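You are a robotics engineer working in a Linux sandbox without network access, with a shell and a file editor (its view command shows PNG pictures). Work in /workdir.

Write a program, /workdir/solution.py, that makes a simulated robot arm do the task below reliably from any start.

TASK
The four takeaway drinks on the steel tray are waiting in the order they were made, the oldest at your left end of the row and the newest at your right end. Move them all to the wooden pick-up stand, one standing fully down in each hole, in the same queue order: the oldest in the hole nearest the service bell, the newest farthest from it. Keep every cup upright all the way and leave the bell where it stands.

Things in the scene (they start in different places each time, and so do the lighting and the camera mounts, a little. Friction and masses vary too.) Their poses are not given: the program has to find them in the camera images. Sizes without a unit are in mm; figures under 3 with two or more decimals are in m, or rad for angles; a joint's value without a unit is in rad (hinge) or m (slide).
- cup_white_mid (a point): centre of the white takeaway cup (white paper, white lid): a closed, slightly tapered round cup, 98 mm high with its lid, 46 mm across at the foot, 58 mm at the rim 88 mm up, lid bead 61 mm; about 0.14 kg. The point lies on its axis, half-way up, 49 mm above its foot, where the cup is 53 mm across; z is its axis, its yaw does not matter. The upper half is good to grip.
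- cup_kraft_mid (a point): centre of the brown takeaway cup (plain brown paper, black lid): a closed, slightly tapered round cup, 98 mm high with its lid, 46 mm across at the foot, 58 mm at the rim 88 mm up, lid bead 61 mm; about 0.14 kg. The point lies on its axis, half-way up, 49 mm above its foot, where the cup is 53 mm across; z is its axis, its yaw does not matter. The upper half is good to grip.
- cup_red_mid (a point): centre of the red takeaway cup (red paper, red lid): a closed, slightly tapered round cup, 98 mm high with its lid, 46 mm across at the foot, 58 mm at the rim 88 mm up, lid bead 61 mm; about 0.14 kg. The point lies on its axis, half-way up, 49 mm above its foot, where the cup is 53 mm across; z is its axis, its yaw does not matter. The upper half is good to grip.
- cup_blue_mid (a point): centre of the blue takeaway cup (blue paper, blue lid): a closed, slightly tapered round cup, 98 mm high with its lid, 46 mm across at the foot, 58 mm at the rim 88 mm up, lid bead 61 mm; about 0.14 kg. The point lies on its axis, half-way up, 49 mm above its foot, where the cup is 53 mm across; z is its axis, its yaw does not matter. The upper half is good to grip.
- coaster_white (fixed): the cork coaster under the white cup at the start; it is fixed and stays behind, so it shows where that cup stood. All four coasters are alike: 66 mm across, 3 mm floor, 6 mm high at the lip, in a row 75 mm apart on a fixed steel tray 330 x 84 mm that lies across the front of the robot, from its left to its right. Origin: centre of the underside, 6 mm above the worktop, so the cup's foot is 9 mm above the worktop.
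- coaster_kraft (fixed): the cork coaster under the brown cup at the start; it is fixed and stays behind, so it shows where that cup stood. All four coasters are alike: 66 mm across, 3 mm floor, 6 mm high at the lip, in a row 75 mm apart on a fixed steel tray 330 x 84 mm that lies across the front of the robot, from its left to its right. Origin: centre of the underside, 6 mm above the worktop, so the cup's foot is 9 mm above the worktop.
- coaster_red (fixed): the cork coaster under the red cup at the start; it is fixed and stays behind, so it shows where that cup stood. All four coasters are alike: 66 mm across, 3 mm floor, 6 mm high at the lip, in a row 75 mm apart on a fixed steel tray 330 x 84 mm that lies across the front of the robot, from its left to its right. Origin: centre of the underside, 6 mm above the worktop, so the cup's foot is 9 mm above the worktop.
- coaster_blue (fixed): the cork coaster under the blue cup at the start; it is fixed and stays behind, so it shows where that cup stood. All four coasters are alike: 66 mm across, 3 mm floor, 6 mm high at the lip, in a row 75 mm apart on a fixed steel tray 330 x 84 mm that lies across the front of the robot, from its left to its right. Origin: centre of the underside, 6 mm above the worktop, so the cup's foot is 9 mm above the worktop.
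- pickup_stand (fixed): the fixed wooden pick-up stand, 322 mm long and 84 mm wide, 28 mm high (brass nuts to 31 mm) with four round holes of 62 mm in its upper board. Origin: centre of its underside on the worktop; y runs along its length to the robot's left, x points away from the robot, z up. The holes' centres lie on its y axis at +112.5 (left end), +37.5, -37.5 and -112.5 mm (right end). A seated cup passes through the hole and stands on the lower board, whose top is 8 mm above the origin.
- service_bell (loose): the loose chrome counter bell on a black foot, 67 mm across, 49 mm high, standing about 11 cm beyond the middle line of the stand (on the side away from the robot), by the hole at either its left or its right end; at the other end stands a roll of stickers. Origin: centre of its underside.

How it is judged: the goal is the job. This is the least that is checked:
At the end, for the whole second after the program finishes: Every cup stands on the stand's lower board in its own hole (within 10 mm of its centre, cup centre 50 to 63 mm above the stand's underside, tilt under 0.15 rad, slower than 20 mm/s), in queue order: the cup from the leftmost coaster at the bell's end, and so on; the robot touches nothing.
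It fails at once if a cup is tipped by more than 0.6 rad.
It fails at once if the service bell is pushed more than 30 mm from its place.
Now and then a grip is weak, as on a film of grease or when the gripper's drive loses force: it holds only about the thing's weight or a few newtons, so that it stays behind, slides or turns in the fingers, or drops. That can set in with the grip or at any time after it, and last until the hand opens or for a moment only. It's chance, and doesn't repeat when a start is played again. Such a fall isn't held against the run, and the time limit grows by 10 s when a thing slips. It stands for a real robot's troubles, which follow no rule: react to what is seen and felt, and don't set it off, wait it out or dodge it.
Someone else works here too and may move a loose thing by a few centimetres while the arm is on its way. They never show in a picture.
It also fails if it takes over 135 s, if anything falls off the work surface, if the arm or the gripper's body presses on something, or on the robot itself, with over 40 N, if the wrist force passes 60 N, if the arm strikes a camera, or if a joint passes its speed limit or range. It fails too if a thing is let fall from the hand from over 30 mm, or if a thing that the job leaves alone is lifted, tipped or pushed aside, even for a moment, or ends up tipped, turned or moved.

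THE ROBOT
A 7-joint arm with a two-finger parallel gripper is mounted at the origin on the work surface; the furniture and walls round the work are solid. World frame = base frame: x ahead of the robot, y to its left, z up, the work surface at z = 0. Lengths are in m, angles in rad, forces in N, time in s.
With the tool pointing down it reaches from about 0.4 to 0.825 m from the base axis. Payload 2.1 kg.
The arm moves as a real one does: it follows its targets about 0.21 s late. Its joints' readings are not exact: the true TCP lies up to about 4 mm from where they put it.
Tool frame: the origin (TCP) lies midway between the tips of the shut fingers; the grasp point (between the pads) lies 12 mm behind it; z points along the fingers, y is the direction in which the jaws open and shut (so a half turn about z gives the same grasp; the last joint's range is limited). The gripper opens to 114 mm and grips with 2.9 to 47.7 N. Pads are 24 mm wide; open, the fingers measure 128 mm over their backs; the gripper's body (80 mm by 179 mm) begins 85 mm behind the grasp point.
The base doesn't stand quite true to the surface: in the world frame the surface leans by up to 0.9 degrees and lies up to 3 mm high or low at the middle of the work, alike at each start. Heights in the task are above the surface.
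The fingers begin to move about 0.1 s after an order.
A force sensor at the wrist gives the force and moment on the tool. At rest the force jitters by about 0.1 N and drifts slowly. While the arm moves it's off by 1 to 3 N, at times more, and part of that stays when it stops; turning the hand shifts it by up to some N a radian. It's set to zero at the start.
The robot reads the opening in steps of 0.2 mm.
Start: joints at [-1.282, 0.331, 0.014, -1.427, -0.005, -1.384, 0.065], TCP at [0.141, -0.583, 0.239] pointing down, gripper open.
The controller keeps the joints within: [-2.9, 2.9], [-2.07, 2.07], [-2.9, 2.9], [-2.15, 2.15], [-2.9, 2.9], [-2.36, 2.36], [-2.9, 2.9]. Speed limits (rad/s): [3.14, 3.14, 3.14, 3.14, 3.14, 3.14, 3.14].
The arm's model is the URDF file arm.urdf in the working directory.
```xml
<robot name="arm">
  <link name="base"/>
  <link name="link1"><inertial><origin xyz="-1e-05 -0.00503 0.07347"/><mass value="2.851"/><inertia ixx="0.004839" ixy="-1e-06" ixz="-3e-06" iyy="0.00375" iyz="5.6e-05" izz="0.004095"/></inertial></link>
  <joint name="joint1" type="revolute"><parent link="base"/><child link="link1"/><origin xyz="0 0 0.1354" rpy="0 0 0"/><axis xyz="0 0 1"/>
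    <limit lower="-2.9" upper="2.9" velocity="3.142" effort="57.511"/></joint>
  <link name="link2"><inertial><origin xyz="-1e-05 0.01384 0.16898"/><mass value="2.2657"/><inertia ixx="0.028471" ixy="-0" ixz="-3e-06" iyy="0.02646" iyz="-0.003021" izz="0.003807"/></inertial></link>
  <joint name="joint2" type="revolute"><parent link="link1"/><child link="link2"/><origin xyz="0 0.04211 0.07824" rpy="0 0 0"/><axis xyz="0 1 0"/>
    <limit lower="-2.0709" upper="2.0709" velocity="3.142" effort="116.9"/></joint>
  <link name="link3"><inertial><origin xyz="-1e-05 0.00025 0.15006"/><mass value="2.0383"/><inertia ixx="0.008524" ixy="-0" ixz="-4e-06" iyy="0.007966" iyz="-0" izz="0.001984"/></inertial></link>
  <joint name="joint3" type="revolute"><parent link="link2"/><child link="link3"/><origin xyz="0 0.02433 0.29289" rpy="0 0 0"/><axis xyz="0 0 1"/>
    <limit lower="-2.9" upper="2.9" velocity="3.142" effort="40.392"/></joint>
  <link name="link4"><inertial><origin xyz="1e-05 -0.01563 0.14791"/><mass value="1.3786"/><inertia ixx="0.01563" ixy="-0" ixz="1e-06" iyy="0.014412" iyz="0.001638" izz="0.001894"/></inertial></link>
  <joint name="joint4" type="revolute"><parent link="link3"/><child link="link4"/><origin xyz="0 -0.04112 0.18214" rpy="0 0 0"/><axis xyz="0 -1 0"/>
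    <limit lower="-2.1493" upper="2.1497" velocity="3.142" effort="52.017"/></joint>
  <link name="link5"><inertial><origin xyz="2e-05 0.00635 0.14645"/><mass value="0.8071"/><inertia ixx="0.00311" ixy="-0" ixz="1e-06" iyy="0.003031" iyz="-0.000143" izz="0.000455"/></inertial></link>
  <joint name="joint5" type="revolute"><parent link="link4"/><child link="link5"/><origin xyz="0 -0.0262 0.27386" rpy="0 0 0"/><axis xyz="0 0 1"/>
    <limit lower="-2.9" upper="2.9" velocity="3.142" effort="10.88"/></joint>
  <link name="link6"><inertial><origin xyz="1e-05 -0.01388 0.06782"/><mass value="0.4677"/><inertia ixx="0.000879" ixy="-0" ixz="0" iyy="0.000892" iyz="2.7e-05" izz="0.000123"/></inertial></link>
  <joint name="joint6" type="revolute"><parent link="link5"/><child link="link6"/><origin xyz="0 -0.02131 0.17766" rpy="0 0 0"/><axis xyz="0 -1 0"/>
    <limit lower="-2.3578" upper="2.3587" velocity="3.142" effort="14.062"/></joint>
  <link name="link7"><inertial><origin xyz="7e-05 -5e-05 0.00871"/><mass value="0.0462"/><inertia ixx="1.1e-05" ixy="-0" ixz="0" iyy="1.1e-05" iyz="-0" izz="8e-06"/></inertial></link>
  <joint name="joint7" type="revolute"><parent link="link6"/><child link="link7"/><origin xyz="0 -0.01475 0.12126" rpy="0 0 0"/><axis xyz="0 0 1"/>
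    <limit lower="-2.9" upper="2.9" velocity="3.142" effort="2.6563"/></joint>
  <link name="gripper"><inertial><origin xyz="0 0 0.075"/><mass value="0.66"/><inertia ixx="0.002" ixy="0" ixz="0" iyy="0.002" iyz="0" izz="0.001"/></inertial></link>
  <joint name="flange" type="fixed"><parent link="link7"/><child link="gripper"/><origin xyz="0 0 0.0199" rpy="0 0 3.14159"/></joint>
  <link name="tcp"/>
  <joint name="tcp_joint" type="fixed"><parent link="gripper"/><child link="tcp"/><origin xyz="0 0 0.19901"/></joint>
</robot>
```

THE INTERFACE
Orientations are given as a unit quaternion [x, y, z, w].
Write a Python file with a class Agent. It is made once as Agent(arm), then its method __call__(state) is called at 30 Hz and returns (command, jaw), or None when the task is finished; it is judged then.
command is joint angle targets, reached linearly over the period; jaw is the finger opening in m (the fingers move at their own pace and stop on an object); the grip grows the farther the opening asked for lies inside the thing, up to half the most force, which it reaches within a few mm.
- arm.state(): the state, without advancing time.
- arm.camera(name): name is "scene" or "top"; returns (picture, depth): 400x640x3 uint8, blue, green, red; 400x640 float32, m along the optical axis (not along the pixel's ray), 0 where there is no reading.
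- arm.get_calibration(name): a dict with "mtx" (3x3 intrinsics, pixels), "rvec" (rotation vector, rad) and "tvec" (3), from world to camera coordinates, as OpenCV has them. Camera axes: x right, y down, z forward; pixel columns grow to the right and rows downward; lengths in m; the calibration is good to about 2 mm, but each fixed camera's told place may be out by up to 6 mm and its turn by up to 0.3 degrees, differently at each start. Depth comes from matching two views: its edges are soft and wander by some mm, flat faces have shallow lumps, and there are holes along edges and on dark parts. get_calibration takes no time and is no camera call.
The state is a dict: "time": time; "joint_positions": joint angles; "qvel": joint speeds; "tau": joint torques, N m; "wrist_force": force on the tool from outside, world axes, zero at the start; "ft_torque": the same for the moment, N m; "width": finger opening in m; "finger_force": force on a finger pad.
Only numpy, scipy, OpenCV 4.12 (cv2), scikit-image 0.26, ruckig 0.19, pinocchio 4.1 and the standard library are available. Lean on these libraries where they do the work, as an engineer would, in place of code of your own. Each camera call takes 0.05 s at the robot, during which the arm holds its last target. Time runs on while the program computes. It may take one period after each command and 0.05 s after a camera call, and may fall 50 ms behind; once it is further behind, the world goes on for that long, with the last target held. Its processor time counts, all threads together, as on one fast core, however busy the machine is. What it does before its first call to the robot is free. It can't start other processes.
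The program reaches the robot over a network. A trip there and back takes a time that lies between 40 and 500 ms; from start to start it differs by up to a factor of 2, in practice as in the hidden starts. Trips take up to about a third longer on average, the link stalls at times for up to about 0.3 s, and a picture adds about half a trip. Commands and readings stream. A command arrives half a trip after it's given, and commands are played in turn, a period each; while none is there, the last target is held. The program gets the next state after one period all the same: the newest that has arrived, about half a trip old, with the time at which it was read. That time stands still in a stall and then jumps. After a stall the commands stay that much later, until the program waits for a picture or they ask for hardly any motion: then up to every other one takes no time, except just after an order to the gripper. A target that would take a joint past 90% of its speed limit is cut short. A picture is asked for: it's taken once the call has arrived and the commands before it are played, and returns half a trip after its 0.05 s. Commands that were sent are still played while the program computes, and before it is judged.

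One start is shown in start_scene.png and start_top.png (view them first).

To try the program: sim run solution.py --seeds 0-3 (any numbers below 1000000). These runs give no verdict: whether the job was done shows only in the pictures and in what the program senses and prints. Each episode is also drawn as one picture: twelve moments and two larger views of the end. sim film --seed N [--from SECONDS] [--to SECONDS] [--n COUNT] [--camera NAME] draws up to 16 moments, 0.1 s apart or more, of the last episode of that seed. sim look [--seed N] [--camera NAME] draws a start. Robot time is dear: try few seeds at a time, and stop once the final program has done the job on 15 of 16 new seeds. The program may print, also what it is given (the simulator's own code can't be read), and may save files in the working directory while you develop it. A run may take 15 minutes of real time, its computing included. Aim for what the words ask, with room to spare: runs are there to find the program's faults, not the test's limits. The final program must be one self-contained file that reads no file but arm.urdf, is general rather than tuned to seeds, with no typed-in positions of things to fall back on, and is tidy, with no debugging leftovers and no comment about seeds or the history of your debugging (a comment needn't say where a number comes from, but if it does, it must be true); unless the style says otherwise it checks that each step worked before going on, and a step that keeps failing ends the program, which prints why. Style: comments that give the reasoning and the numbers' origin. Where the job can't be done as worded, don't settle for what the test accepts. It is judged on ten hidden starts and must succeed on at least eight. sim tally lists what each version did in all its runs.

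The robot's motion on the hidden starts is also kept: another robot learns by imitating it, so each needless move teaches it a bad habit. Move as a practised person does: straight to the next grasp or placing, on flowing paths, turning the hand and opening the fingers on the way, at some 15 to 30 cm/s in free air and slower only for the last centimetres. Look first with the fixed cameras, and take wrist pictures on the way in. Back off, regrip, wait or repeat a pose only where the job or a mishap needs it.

View /workdir/start_scene.png

View /workdir/start_top.png

```bash
cd /workdir; ls -la; sim --help; sim run --help; sim look --help; sim film --help; nproc; python --version
```

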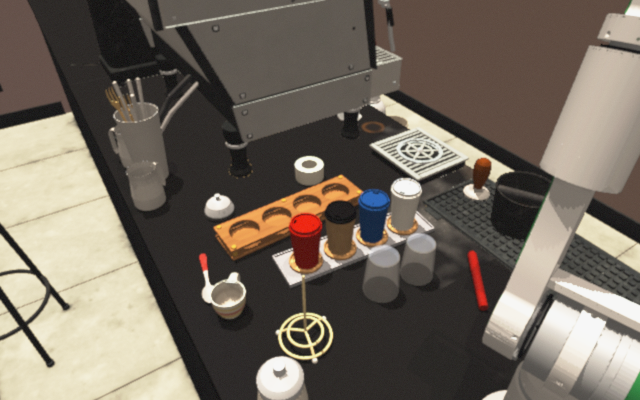

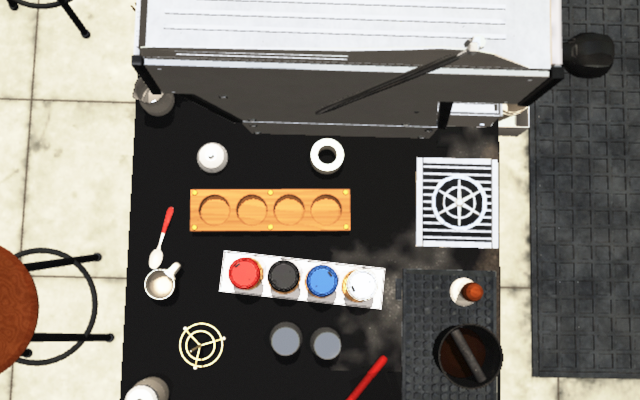

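```text
total 736
drwxr-xr-x  3 agent agent   4096 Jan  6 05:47 .
drwxr-xr-x 23 root  root    4096 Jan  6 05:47 ..
-rw-r--r--  1 agent agent   3466 Jan  1  1970 arm.urdf
drwxr-xr-x  2 agent agent   4096 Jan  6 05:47 pics
-rw-r--r--  1 agent agent 394449 Jan  1  1970 start_scene.png
-rw-r--r--  1 agent agent 338647 Jan  1  1970 start_top.png
usage: sim [-h] {run,look,film,tally} ...

positional arguments:
  {run,look,film,tally}

options:
  -h, --help            show this help message and exit
usage: sim run [-h] [--seeds SEEDS] [--film] program

positional arguments:
  program

options:
  -h, --help     show this help message and exit
  --seeds SEEDS
  --film
usage: sim look [-h] [--seed SEED] [--camera CAMERA]

options:
  -h, --help       show this help message and exit
  --seed SEED
  --camera CAMERA
usage: sim film [-h] [--seed SEED] [--from START] [--to STOP] [--n N]
                [--camera CAMERA]

options:
  -h, --help       show this help message and exit
  --seed SEED
  --from START
  --to STOP
  --n N
  --camera CAMERA
4
Python 3.13.15
```

```bash
cd /workdir; mkdir -p data; cat > cap.py <<'E'
import numpy as np, pickle, time, os, glob
class Agent:
    def __init__(s, arm):
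        s.arm=arm; s.n=0
    def __call__(s, st):
        d={'st':st}
        for c in ['top','scene']:
            t=s.arm.state()['time']
            d[c]=s.arm.camera(c); d[c+'_cal']=s.arm.get_calibration(c)
            print(c,t,s.arm.state()['time'])
        d['top2']=s.arm.camera('top')
        n=len(glob.glob('data/c*.pkl'))
        pickle.dump(d,open('data/c%02d_%d.pkl'%(n,os.getpid()),'wb'))
        print(st, d['top_cal'], d['scene_cal'])
        return None
E
sim run cap.py --seeds 0-7; ls data pics; sim tally
```

```text
seed 0: ran (1.77 s)
  peaks (forces smoothed over 0.04 s; joint_speed as a share of its limit): {'wrist_N': 0.17, 'joint_speed': 0.0}
  printed:
    top 0.0 0.1083
    scene 0.1083 0.2667
    {'time': 0.0, 'joint_positions': array([-1.28061123,  0.3347454 ,  0.01730855, -1.42731196, -0.00457217,
           -1.38358249,  0.06660835]), 'qvel': array([ 3.84161401e-03, -1.10659311e-03, -2.62026711e-03,  1.28249325e-03,
           -2.05335349e-03, -2.31555393e-04,  1.79684313e-05]), 'tau': array([-1.28855600e-01, -1.90125318e+01, -9.98574046e-01,  1.25518031e+01,
           -5.74871514e-01, -2.53256232e-01,  1.12118647e-02]), 'wrist_force': array([0., 0., 0.]), 'ft_torque': array([-0.00355897, -0.00230207, -0.00535326]), 'finger_force': 0.0, 'width': 0.113471} {'mtx': array([[679.68090282,   0.        , 307.97966079],
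           [  0.        , 679.68090282, 214.04418252],
           [  0.        ,   0.        ,   1.        ]]), 'rvec': array([ 2.16162165, -2.15672407,  0.11566675]), 'tvec': array([-0.01903471,  0.57205736,  1.31587432])} {'mtx': array([[457.38720961,   0.        , 325.11989601],
           [  0.        , 457.38720961, 197.04385692],
           [  0.        ,   0.        ,   1.        ]]), 'rvec': array([ 1.15336745, -2.1586683 ,  1.07927038]), 'tvec': array([0.24986584, 0.32346398, 0.58018373])}
seed 1: ran (1.64 s)
  peaks (forces smoothed over 0.04 s; joint_speed as a share of its limit): {'wrist_N': 0.17, 'joint_speed': 0.0}
  printed:
    top 0.0 0.0917
    scene 0.0917 0.2
    {'time': 0.0, 'joint_positions': array([-1.28060738,  0.33474893,  0.01730318, -1.42731579, -0.00457108,
           -1.3835723 ,  0.06660074]), 'qvel': array([ 4.29393399e-03,  4.21377099e-05,  3.28112562e-03,  3.95839611e-03,
           -1.66507897e-03, -2.57944925e-03,  9.04145731e-04]), 'tau': array([-1.27217849e-01, -1.90003454e+01, -9.92715588e-01,  1.25663097e+01,
           -5.64016003e-01, -2.48575792e-01,  1.10210581e-02]), 'wrist_force': array([0., 0., 0.]), 'ft_torque': array([ 0.00528265, -0.01208645,  0.0035759 ]), 'finger_force': 0.0, 'width': 0.113471} {'mtx': array([[679.68090282,   0.        , 307.97966079],
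           [  0.        , 679.68090282, 214.04418252],
           [  0.        ,   0.        ,   1.        ]]), 'rvec': array([ 2.15280936, -2.19506973,  0.09397017]), 'tvec': array([-0.024664  ,  0.53949594,  1.32493645])} {'mtx': array([[457.38720961,   0.        , 325.11989601],
           [  0.        , 457.38720961, 197.04385692],
           [  0.        ,   0.        ,   1.        ]]), 'rvec': array([ 1.20925306, -2.12148339,  1.0785498 ]), 'tvec': array([0.27528773, 0.34024077, 0.57037936])}
seed 2: ran (1.82 s)
  peaks (forces smoothed over 0.04 s; joint_speed as a share of its limit): {'wrist_N': 0.17, 'joint_speed': 0.0}
  printed:
    top 0.0 0.2167
    scene 0.2167 0.3583
    {'time': 0.0, 'joint_positions': array([-1.28060219,  0.33474906,  0.01730566, -1.42731232, -0.00457527,
           -1.38356921,  0.06660331]), 'qvel': array([ 8.86298466e-03,  1.27627671e-03,  1.79512847e-03, -9.72527773e-04,
           -2.04692132e-03, -4.15772947e-03, -5.20031655e-05]), 'tau': array([-1.29075448e-01, -1.90115312e+01, -1.01092916e+00,  1.25516702e+01,
           -5.71532913e-01, -2.52429157e-01, -1.96967886e-03]), 'wrist_force': array([0., 0., 0.]), 'ft_torque': array([ 0.00133042,  0.00694087, -0.00378026]), 'finger_force': 0.0, 'width': 0.113471} {'mtx': array([[679.68090282,   0.        , 307.97966079],
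           [  0.        , 679.68090282, 214.04418252],
           [  0.        ,   0.        ,   1.        ]]), 'rvec': array([ 2.12539184, -2.19034395,  0.10513478]), 'tvec': array([-0.01321744,  0.55708304,  1.34360699])} {'mtx': array([[457.38720961,   0.        , 325.11989601],
           [  0.        , 457.38720961, 197.04385692],
           [  0.        ,   0.        ,   1.        ]]), 'rvec': array([ 1.20484065, -2.13846049,  1.08186148]), 'tvec': array([0.24172573, 0.33528505, 0.58665926])}
seed 3: ran (1.72 s)
  peaks (forces smoothed over 0.04 s; joint_speed as a share of its limit): {'wrist_N': 0.17, 'joint_speed': 0.0}
  printed:
    top 0.0 0.1083
    scene 0.1083 0.25
    {'time': 0.0, 'joint_positions': array([-1.28060593,  0.33474837,  0.01730181, -1.42731276, -0.00456589,
           -1.38357433,  0.06660452]), 'qvel': array([ 0.00724839,  0.00188675, -0.00066897, -0.00025234, -0.0035455 ,
           -0.0068094 , -0.00045538]), 'tau': array([-1.16703052e-01, -1.90063272e+01, -1.00456676e+00,  1.25405409e+01,
           -5.71849738e-01, -2.45355851e-01,  1.35644167e-02]), 'wrist_force': array([0., 0., 0.]), 'ft_torque': array([-0.00351583, -0.00488764, -0.00747405]), 'finger_force': 0.0, 'width': 0.113471} {'mtx': array([[679.68090282,   0.        , 307.97966079],
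           [  0.        , 679.68090282, 214.04418252],
           [  0.        ,   0.        ,   1.        ]]), 'rvec': array([ 2.15165817, -2.17992737,  0.09212934]), 'tvec': array([-0.02348894,  0.55304107,  1.34463254])} {'mtx': array([[457.38720961,   0.        , 325.11989601],
           [  0.        , 457.38720961, 197.04385692],
           [  0.        ,   0.        ,   1.        ]]), 'rvec': array([ 1.24463966, -2.11427819,  1.09053205]), 'tvec': array([0.25185477, 0.35075501, 0.58314452])}
seed 4: ran (1.66 s)
  peaks (forces smoothed over 0.04 s; joint_speed as a share of its limit): {'wrist_N': 0.17, 'joint_speed': 0.0}
  printed:
    top 0.0 0.1
    scene 0.1 0.225
    {'time': 0.0, 'joint_positions': array([-1.28060647,  0.33474909,  0.01730457, -1.42730967, -0.00457027,
           -1.38357459,  0.06659616]), 'qvel': array([ 0.00604047, -0.00119914, -0.0014786 ,  0.002012  , -0.00235918,
           -0.00554696, -0.0004634 ]), 'tau': array([-1.24702138e-01, -1.90213937e+01, -1.00902008e+00,  1.25539050e+01,
           -5.77393493e-01, -2.36385978e-01, -4.92183838e-03]), 'wrist_force': array([0., 0., 0.]), 'ft_torque': array([ 0.01388243, -0.00997094,  0.01490814]), 'finger_force': 0.0, 'width': 0.113471} {'mtx': array([[679.68090282,   0.        , 307.97966079],
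           [  0.        , 679.68090282, 214.04418252],
           [  0.        ,   0.        ,   1.        ]]), 'rvec': array([ 2.12458669, -2.19599563,  0.1234683 ]), 'tvec': array([-0.02085178,  0.57675063,  1.30641644])} {'mtx': array([[457.38720961,   0.        , 325.11989601],
           [  0.        , 457.38720961, 197.04385692],
           [  0.        ,   0.        ,   1.        ]]), 'rvec': array([ 1.20733686, -2.15306254,  1.08006928]), 'tvec': array([0.26359752, 0.3434393 , 0.60005721])}
seed 5: ran (1.98 s)
  peaks (forces smoothed over 0.04 s; joint_speed as a share of its limit): {'wrist_N': 0.17, 'joint_speed': 0.0}
  printed:
    top 0.0 0.1167
    scene 0.1167 0.4833
    {'time': 0.0, 'joint_positions': array([-1.28060564,  0.33474501,  0.01730357, -1.42731863, -0.00456954,
           -1.38357943,  0.066595  ]), 'qvel': array([ 0.00541763, -0.00256744,  0.00088205,  0.00123427, -0.00218207,
           -0.00882855, -0.00225678]), 'tau': array([-1.19619212e-01, -1.90243536e+01, -9.97851028e-01,  1.25349315e+01,
           -5.79592562e-01, -2.55455635e-01,  1.61849598e-02]), 'wrist_force': array([0., 0., 0.]), 'ft_torque': array([-0.00117322,  0.00314035,  0.00503402]), 'finger_force': 0.0, 'width': 0.113471} {'mtx': array([[679.68090282,   0.        , 307.97966079],
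           [  0.        , 679.68090282, 214.04418252],
           [  0.        ,   0.        ,   1.        ]]), 'rvec': array([ 2.13366747, -2.17728243,  0.12511835]), 'tvec': array([-0.02212367,  0.56209411,  1.33597674])} {'mtx': array([[457.38720961,   0.        , 325.11989601],
           [  0.        , 457.38720961, 197.04385692],
           [  0.        ,   0.        ,   1.        ]]), 'rvec': array([ 1.18292694, -2.10072798,  1.10925099]), 'tvec': array([0.27937082, 0.34879351, 0.56939119])}
seed 6: ran (1.72 s)
  peaks (forces smoothed over 0.04 s; joint_speed as a share of its limit): {'wrist_N': 0.17, 'joint_speed': 0.0}
  printed:
    top 0.0 0.1
    scene 0.1 0.2667
    {'time': 0.0, 'joint_positions': array([-1.28061158,  0.33474437,  0.01730343, -1.42731441, -0.00457655,
           -1.38356988,  0.06660166]), 'qvel': array([ 0.0071387 , -0.00144129, -0.00104562,  0.00224079, -0.00291594,
           -0.00573594, -0.00017047]), 'tau': array([-1.14367460e-01, -1.90009769e+01, -9.98053970e-01,  1.25539892e+01,
           -5.84977432e-01, -2.46182558e-01,  2.51273494e-03]), 'wrist_force': array([0., 0., 0.]), 'ft_torque': array([0.00610749, 0.00222258, 0.00283269]), 'finger_force': 0.0, 'width': 0.113471} {'mtx': array([[679.68090282,   0.        , 307.97966079],
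           [  0.        , 679.68090282, 214.04418252],
           [  0.        ,   0.        ,   1.        ]]), 'rvec': array([ 2.18498702, -2.13477141,  0.10346378]), 'tvec': array([-0.05300409,  0.5492702 ,  1.34423337])} {'mtx': array([[457.38720961,   0.        , 325.11989601],
           [  0.        , 457.38720961, 197.04385692],
           [  0.        ,   0.        ,   1.        ]]), 'rvec': array([ 1.16648339, -2.14743305,  1.08213607]), 'tvec': array([0.28349857, 0.34834136, 0.59173888])}
seed 7: ran (1.78 s)
  peaks (forces smoothed over 0.04 s; joint_speed as a share of its limit): {'wrist_N': 0.17, 'joint_speed': 0.0}
  printed:
    top 0.0 0.1167
    scene 0.1167 0.275
    {'time': 0.0, 'joint_positions': array([-1.28061017,  0.33474922,  0.01730261, -1.42732011, -0.00457024,
           -1.38357819,  0.06660146]), 'qvel': array([ 0.00707481,  0.00044596,  0.00247982, -0.00049023, -0.00240567,
           -0.00371723, -0.00162172]), 'tau': array([-1.03850269e-01, -1.90199813e+01, -1.01832187e+00,  1.25652665e+01,
           -5.78289508e-01, -2.66357879e-01,  1.21075410e-02]), 'wrist_force': array([0., 0., 0.]), 'ft_torque': array([-0.00745525,  0.00499267,  0.01352546]), 'finger_force': 0.0, 'width': 0.113471} {'mtx': array([[679.68090282,   0.        , 307.97966079],
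           [  0.        , 679.68090282, 214.04418252],
           [  0.        ,   0.        ,   1.        ]]), 'rvec': array([ 2.16374591, -2.19652924,  0.12465069]), 'tvec': array([-0.04573041,  0.54971411,  1.31705519])} {'mtx': array([[457.38720961,   0.        , 325.11989601],
           [  0.        , 457.38720961, 197.04385692],
           [  0.        ,   0.        ,   1.        ]]), 'rvec': array([ 1.17361237, -2.10009209,  1.11610769]), 'tvec': array([0.25007002, 0.34394692, 0.57193207])}
8 run
data:
c00_919.pkl
c01_922.pkl
c02_923.pkl
c03_924.pkl
c04_962.pkl
c05_968.pkl
c06_959.pkl
c07_965.pkl

pics:
version 1, cap.py: 8 runs, on seeds 0-7; peak wrist force 0 N, highest fall 0 mm, largest shift of a thing to be left alone 0 mm
The program as it stands hasn't run.
```

```bash
cd /workdir; cat > v.py <<'E'
import pickle,glob,cv2,numpy as np
D=[pickle.load(open(f,'rb')) for f in sorted(glob.glob('data/c*.pkl'))]
def cloud(d,c):
    img,z=d[c];cal=d[c+'_cal'];K=cal['mtx'];R=cv2.Rodrigues(cal['rvec'])[0]
    v,u=np.mgrid[:400,:640]
    P=np.dstack([(u-K[0,2])/K[0,0]*z,(v-K[1,2])/K[1,1]*z,z])
    return (P-cal['tvec'])@R
if __name__=='__main__':
  for c in ['top','scene']:
    cv2.imwrite(f'pics/all_{c}.png',np.vstack([np.hstack([D[i][c][0],D[i+1][c][0]]) for i in range(0,8,2)]))
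    R=cv2.Rodrigues(D[0][c+'_cal']['rvec'])[0];print(-R.T@D[0][c+'_cal']['tvec'])
  o=[]
  for c in ['top','scene']:
    P=cloud(D[0],c);h=cv2.applyColorMap(np.clip((P[...,2]+.02)/.15*255,0,255).astype('u1'),cv2.COLORMAP_TURBO);h[D[0][c][1]==0]=0
    o.append(np.hstack([cv2.resize(x[100:340,130:490],None,fx=2.6,fy=2.6,interpolation=0) for x in (D[0][c][0],h)]))
  cv2.imwrite('pics/h.png',np.vstack(o))
E
python v.py
```

View /workdir/pics/all_top.png

View /workdir/pics/all_scene.png

View /workdir/pics/h.png

```text
[ 0.41818347 -0.03827911  1.36776389]
[-0.0960546   0.36345626  0.61282362]
```

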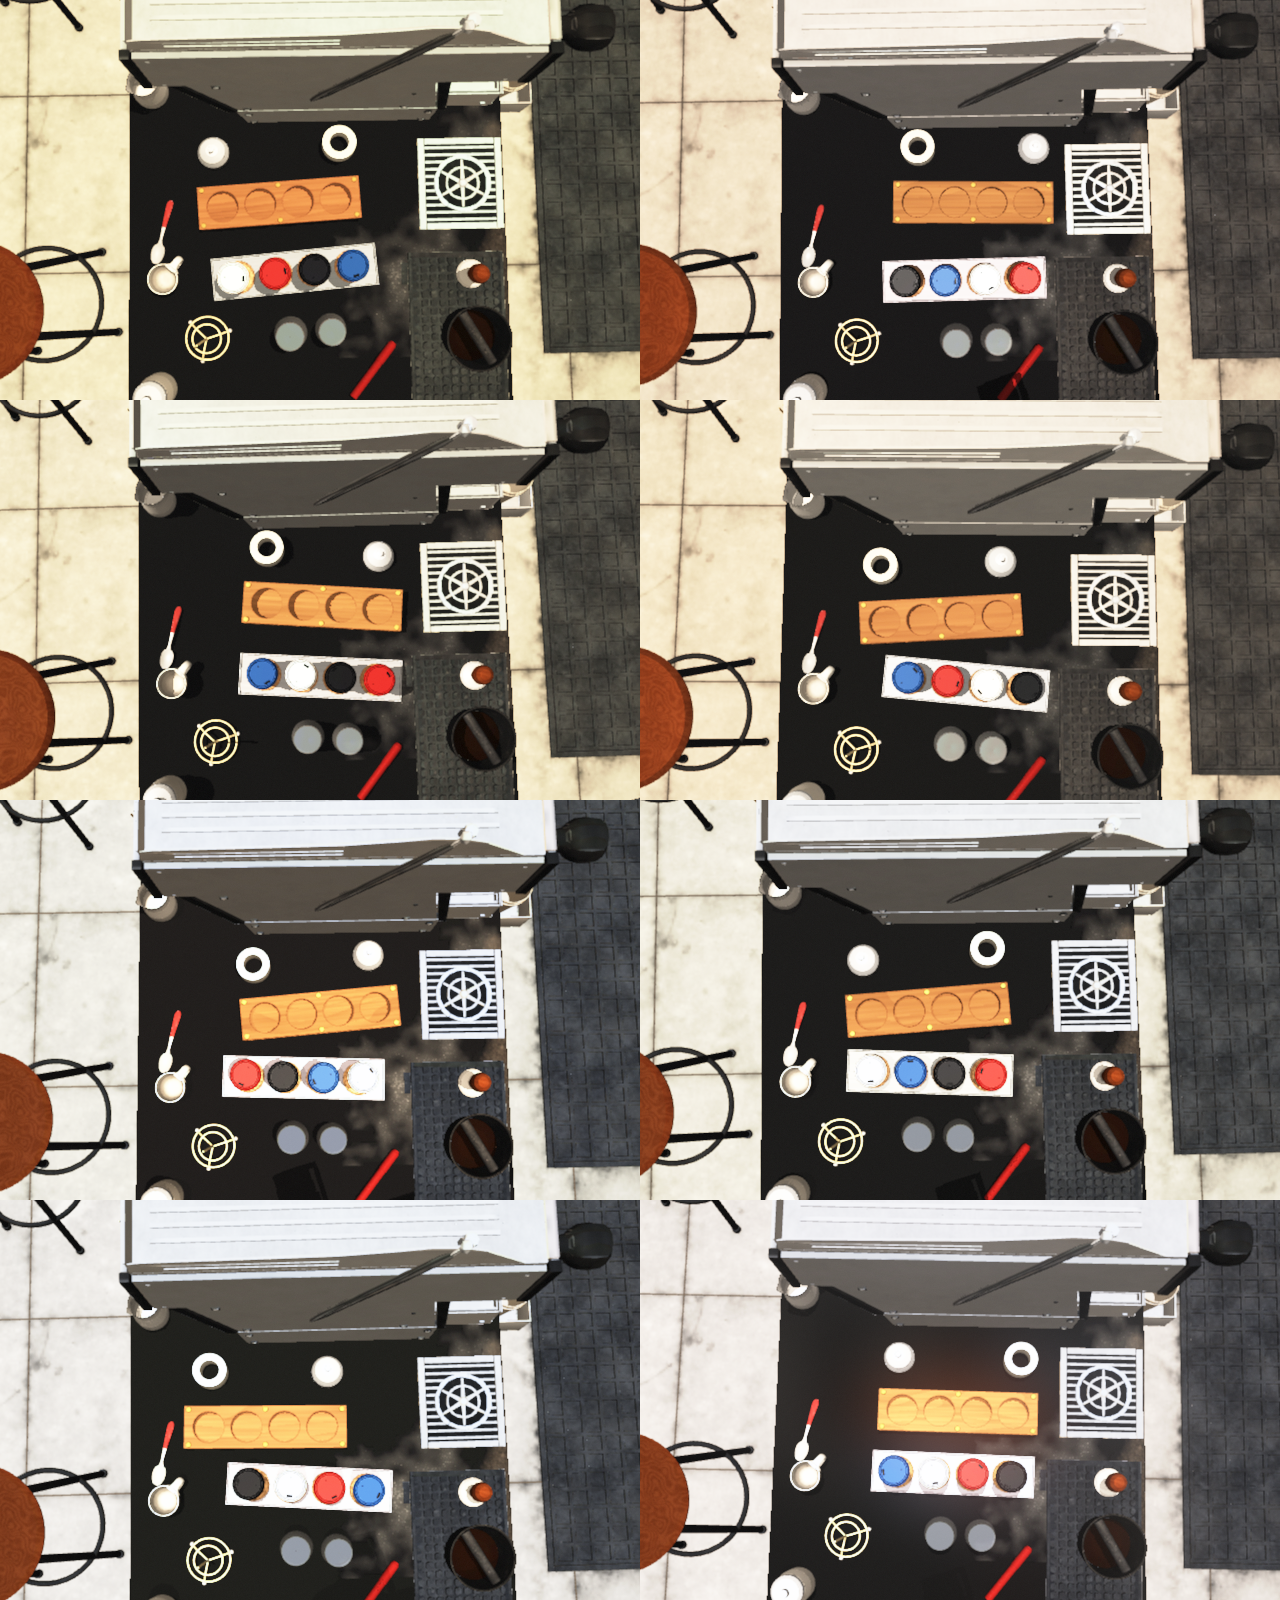

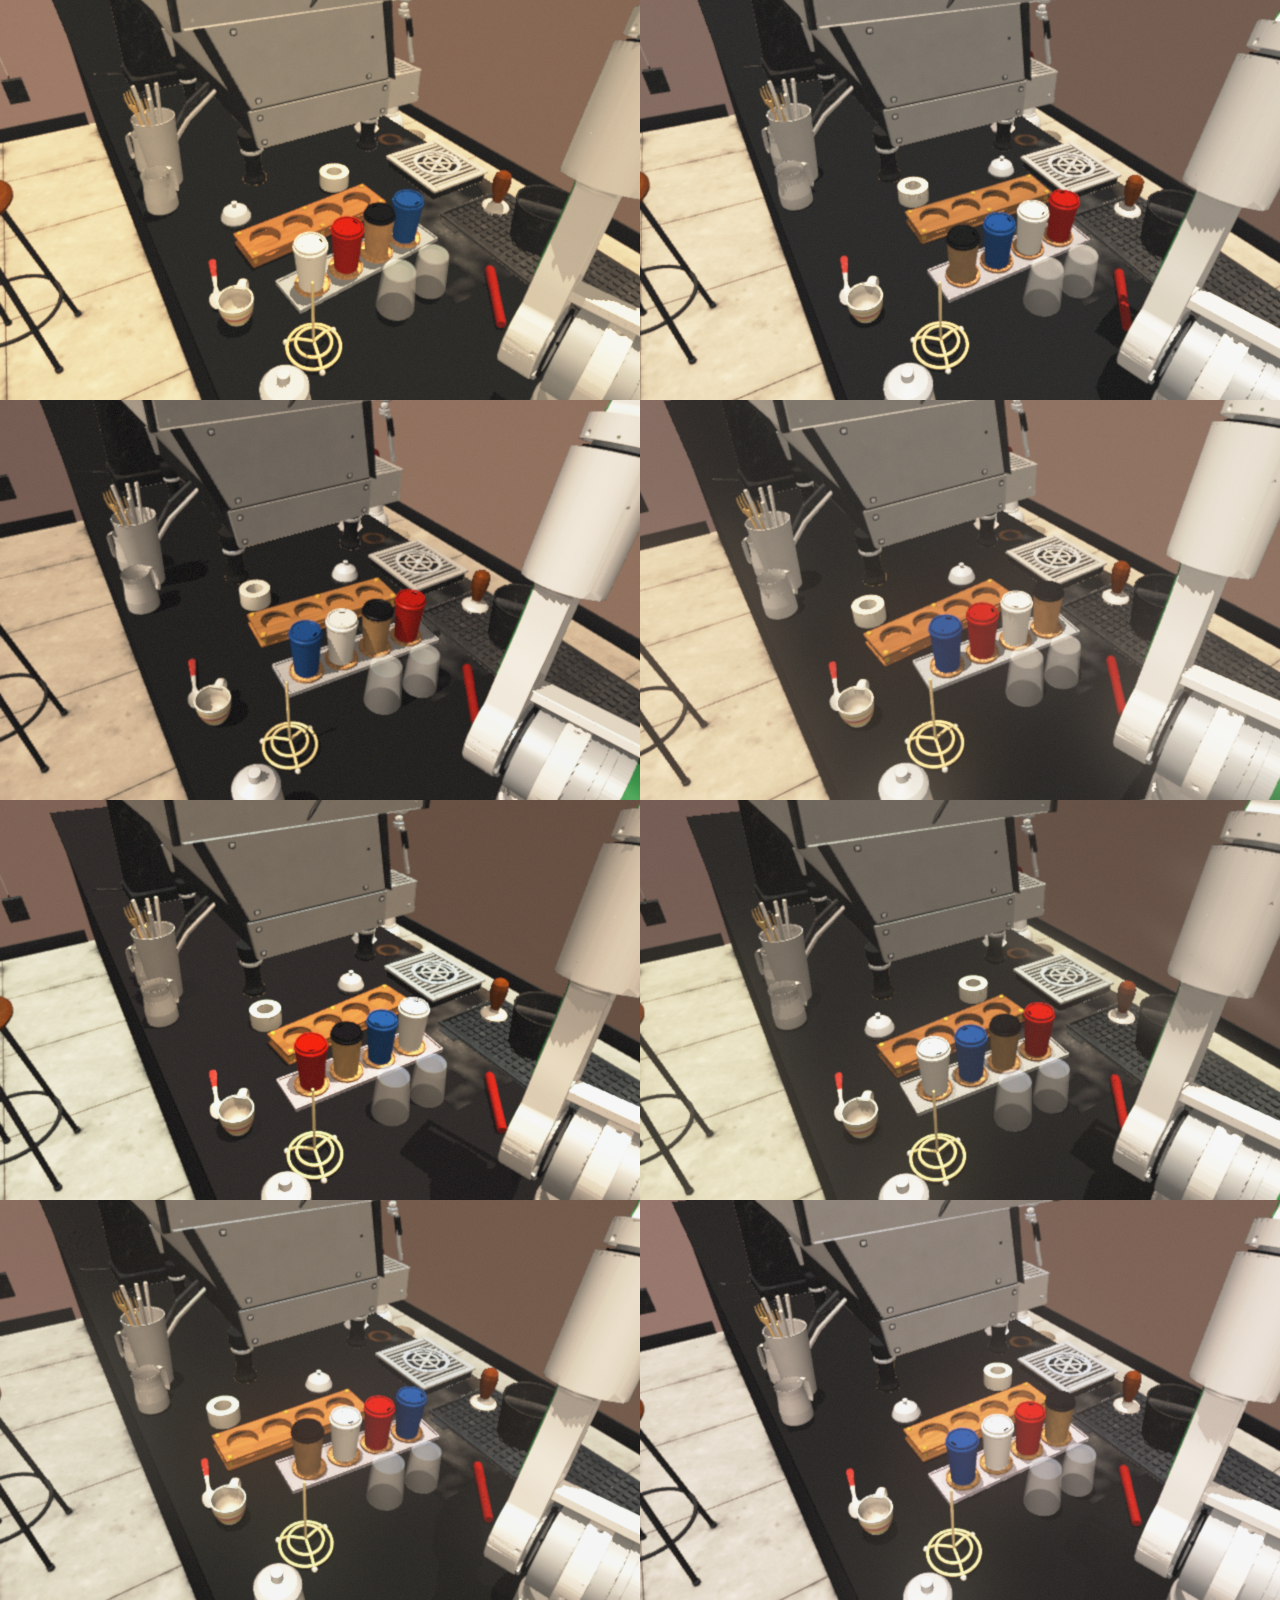

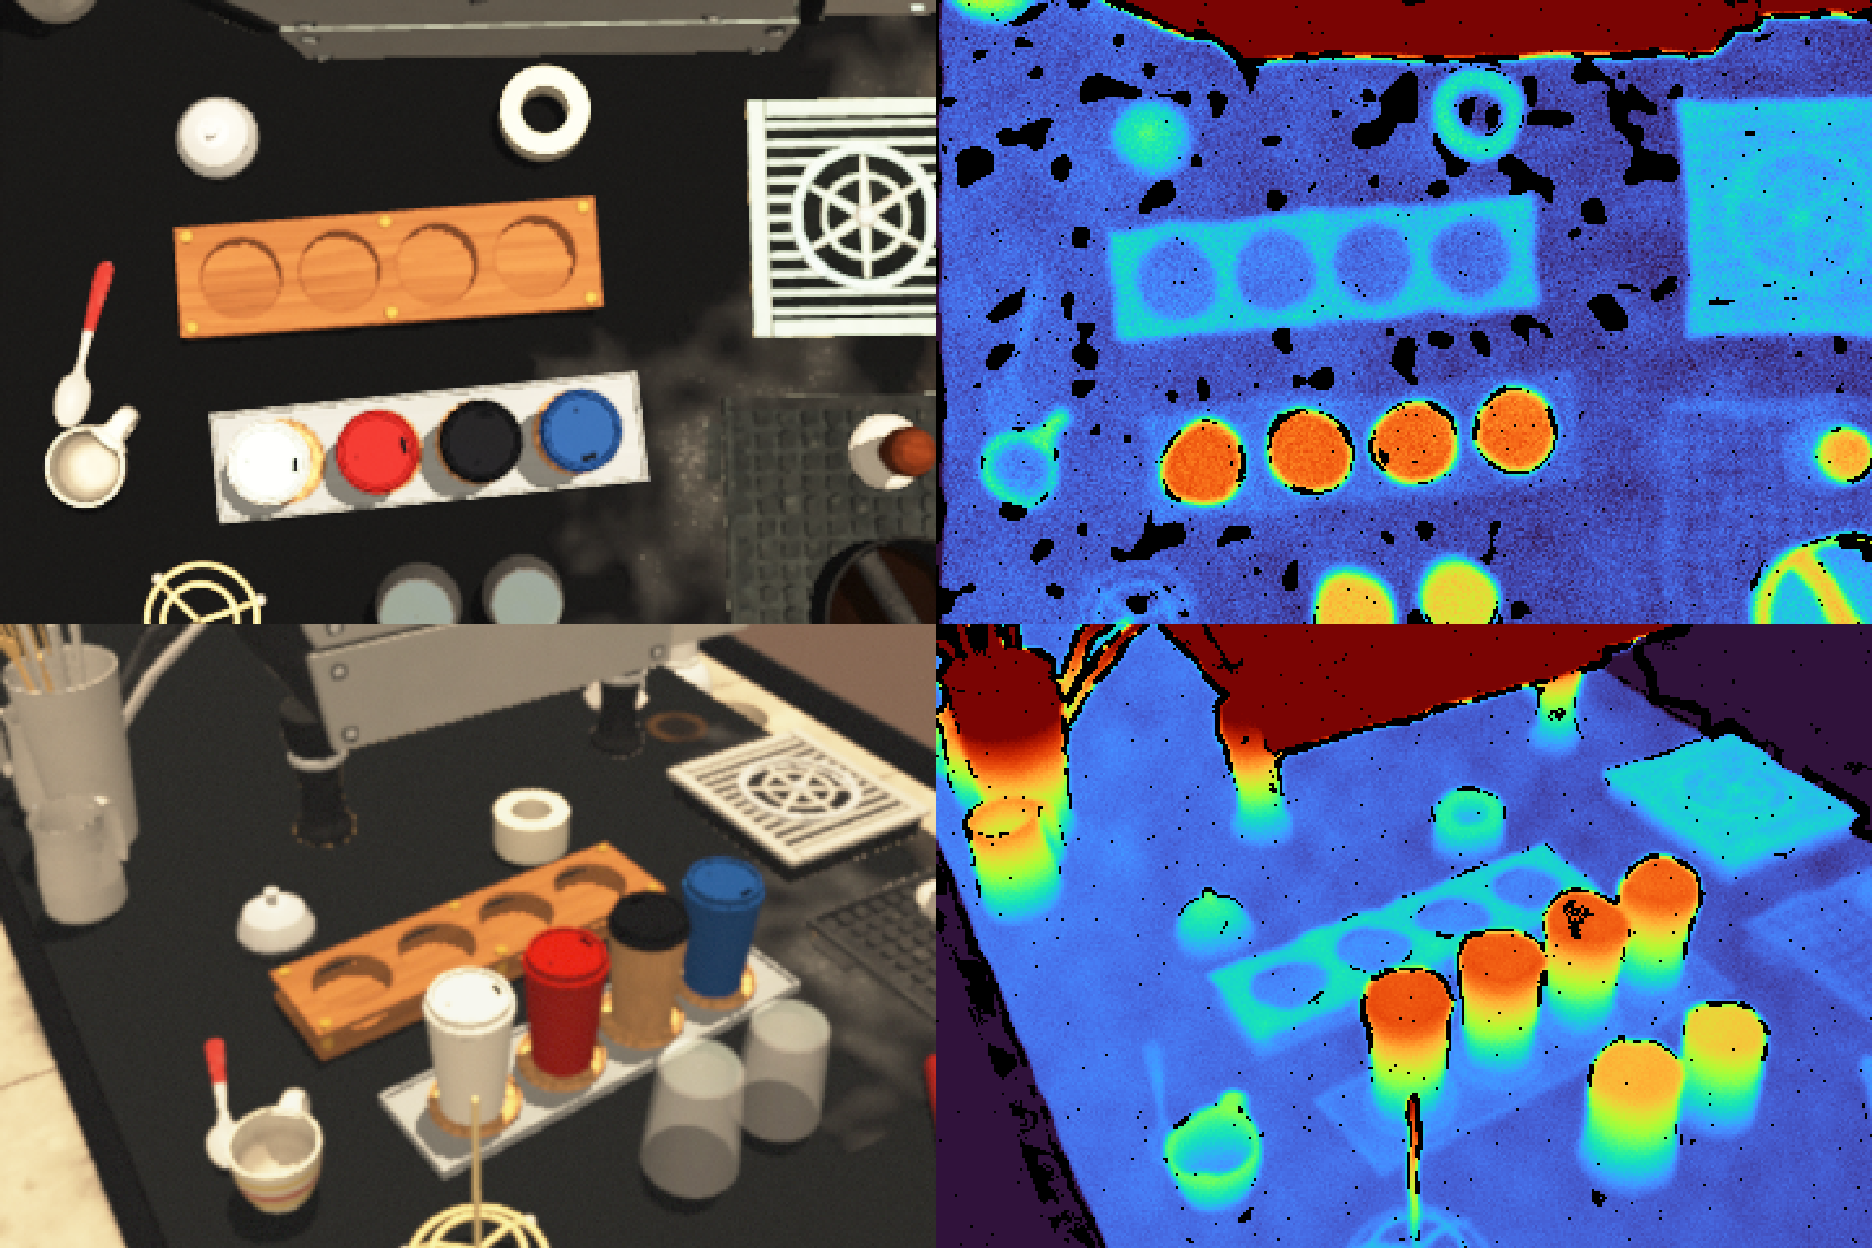

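```bash
cd /workdir; cat > v2.py <<'E'
from v import *
np.set_printoptions(precision=4,suppress=True,linewidth=200)
d=D[0]
P=np.vstack([cloud(d,c)[d[c][1]>0] for c in ['top','scene']])
H=np.full((400,480),-.05)
i=((1.1-P[:,0])/.0025).astype(int);j=((.45-P[:,1])/.0025).astype(int);m=(i>=0)&(i<400)&(j>=0)&(j<480)
np.maximum.at(H,(i[m],j[m]),P[m,2])
im=cv2.resize(cv2.applyColorMap(np.clip((H+.05)/.5*255,0,255).astype('u1'),cv2.COLORMAP_TURBO),None,fx=2,fy=2,interpolation=0)
for x in np.arange(.2,1.1,.1): cv2.putText(im,'%.1f'%x,(0,int((1.1-x)*800)),0,.5,(255,255,255))
for y in np.arange(-.7,.45,.1): cv2.putText(im,'%.1f'%y,(int((.45-y)*800),790),0,.5,(255,255,255))
cv2.imwrite('pics/h.png',im)
for z in np.arange(.06,.7,.04):
    m=(abs(P[:,2]-z)<.02)&(P[:,0]>.6)&(abs(P[:,1])<.22)
    if m.sum()>10: print(round(z,2),np.sort(P[m,0])[5])
for d in D:
  o=[]
  for c in ['top','scene']:
    P=cloud(d,c)[d[c][1]>0];P=P[(P[:,0]>.3)&(P[:,0]<.85)&(abs(P[:,1])<.27)&(abs(P[:,2])<.02)]
    A=np.c_[P[:,0]-.6,P[:,1],np.ones(len(P))];w=np.ones(len(P),bool)
    for t in [.008,.005,.004,.003,.003,.003]:
        k=np.linalg.lstsq(A[w],P[w,2],rcond=None)[0];w=abs(A@k-P[:,2])<t
    o+=[*k,np.std((A@k-P[:,2])[w])]
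  print(np.array(o))
E
python v2.py
```

View /workdir/pics/h.png

```text
0.06 0.6680090769702907
0.1 0.7060826086314419
0.14 0.6994576592349258
0.18 0.6981894341569783
0.22 0.6978441888413781
0.26 0.6982775456794327
0.3 0.6959470557012517
0.34 0.6919377528125455
0.38 0.687786411658174
0.42 0.6712061875433527
0.46 0.6761876961860207
0.5 0.6788774430113474
0.54 0.6834937376637121
0.58 0.6920868050795048
[ 0.      0.0108 -0.0056  0.0017  0.005   0.0124 -0.0023  0.0014]
[-0.0007 -0.0002  0.0005  0.0017  0.0048  0.0017  0.0028  0.0014]
[ 0.002   0.0065  0.0049  0.0017  0.0035  0.0094 -0.0054  0.0014]
[-0.0008  0.0076  0.0032  0.0017  0.0014  0.0122 -0.      0.0013]
[ 0.0008  0.0071 -0.0026  0.0017  0.0027  0.0058  0.0006  0.0014]
[ 0.0066  0.0069  0.0015  0.0016  0.003   0.0102 -0.0025  0.0014]
[-0.001   0.0083 -0.0049  0.0016  0.0018  0.0075  0.003   0.0014]
[0.0048 0.0025 0.0028 0.0017 0.0047 0.0077 0.0023 0.0014]
```

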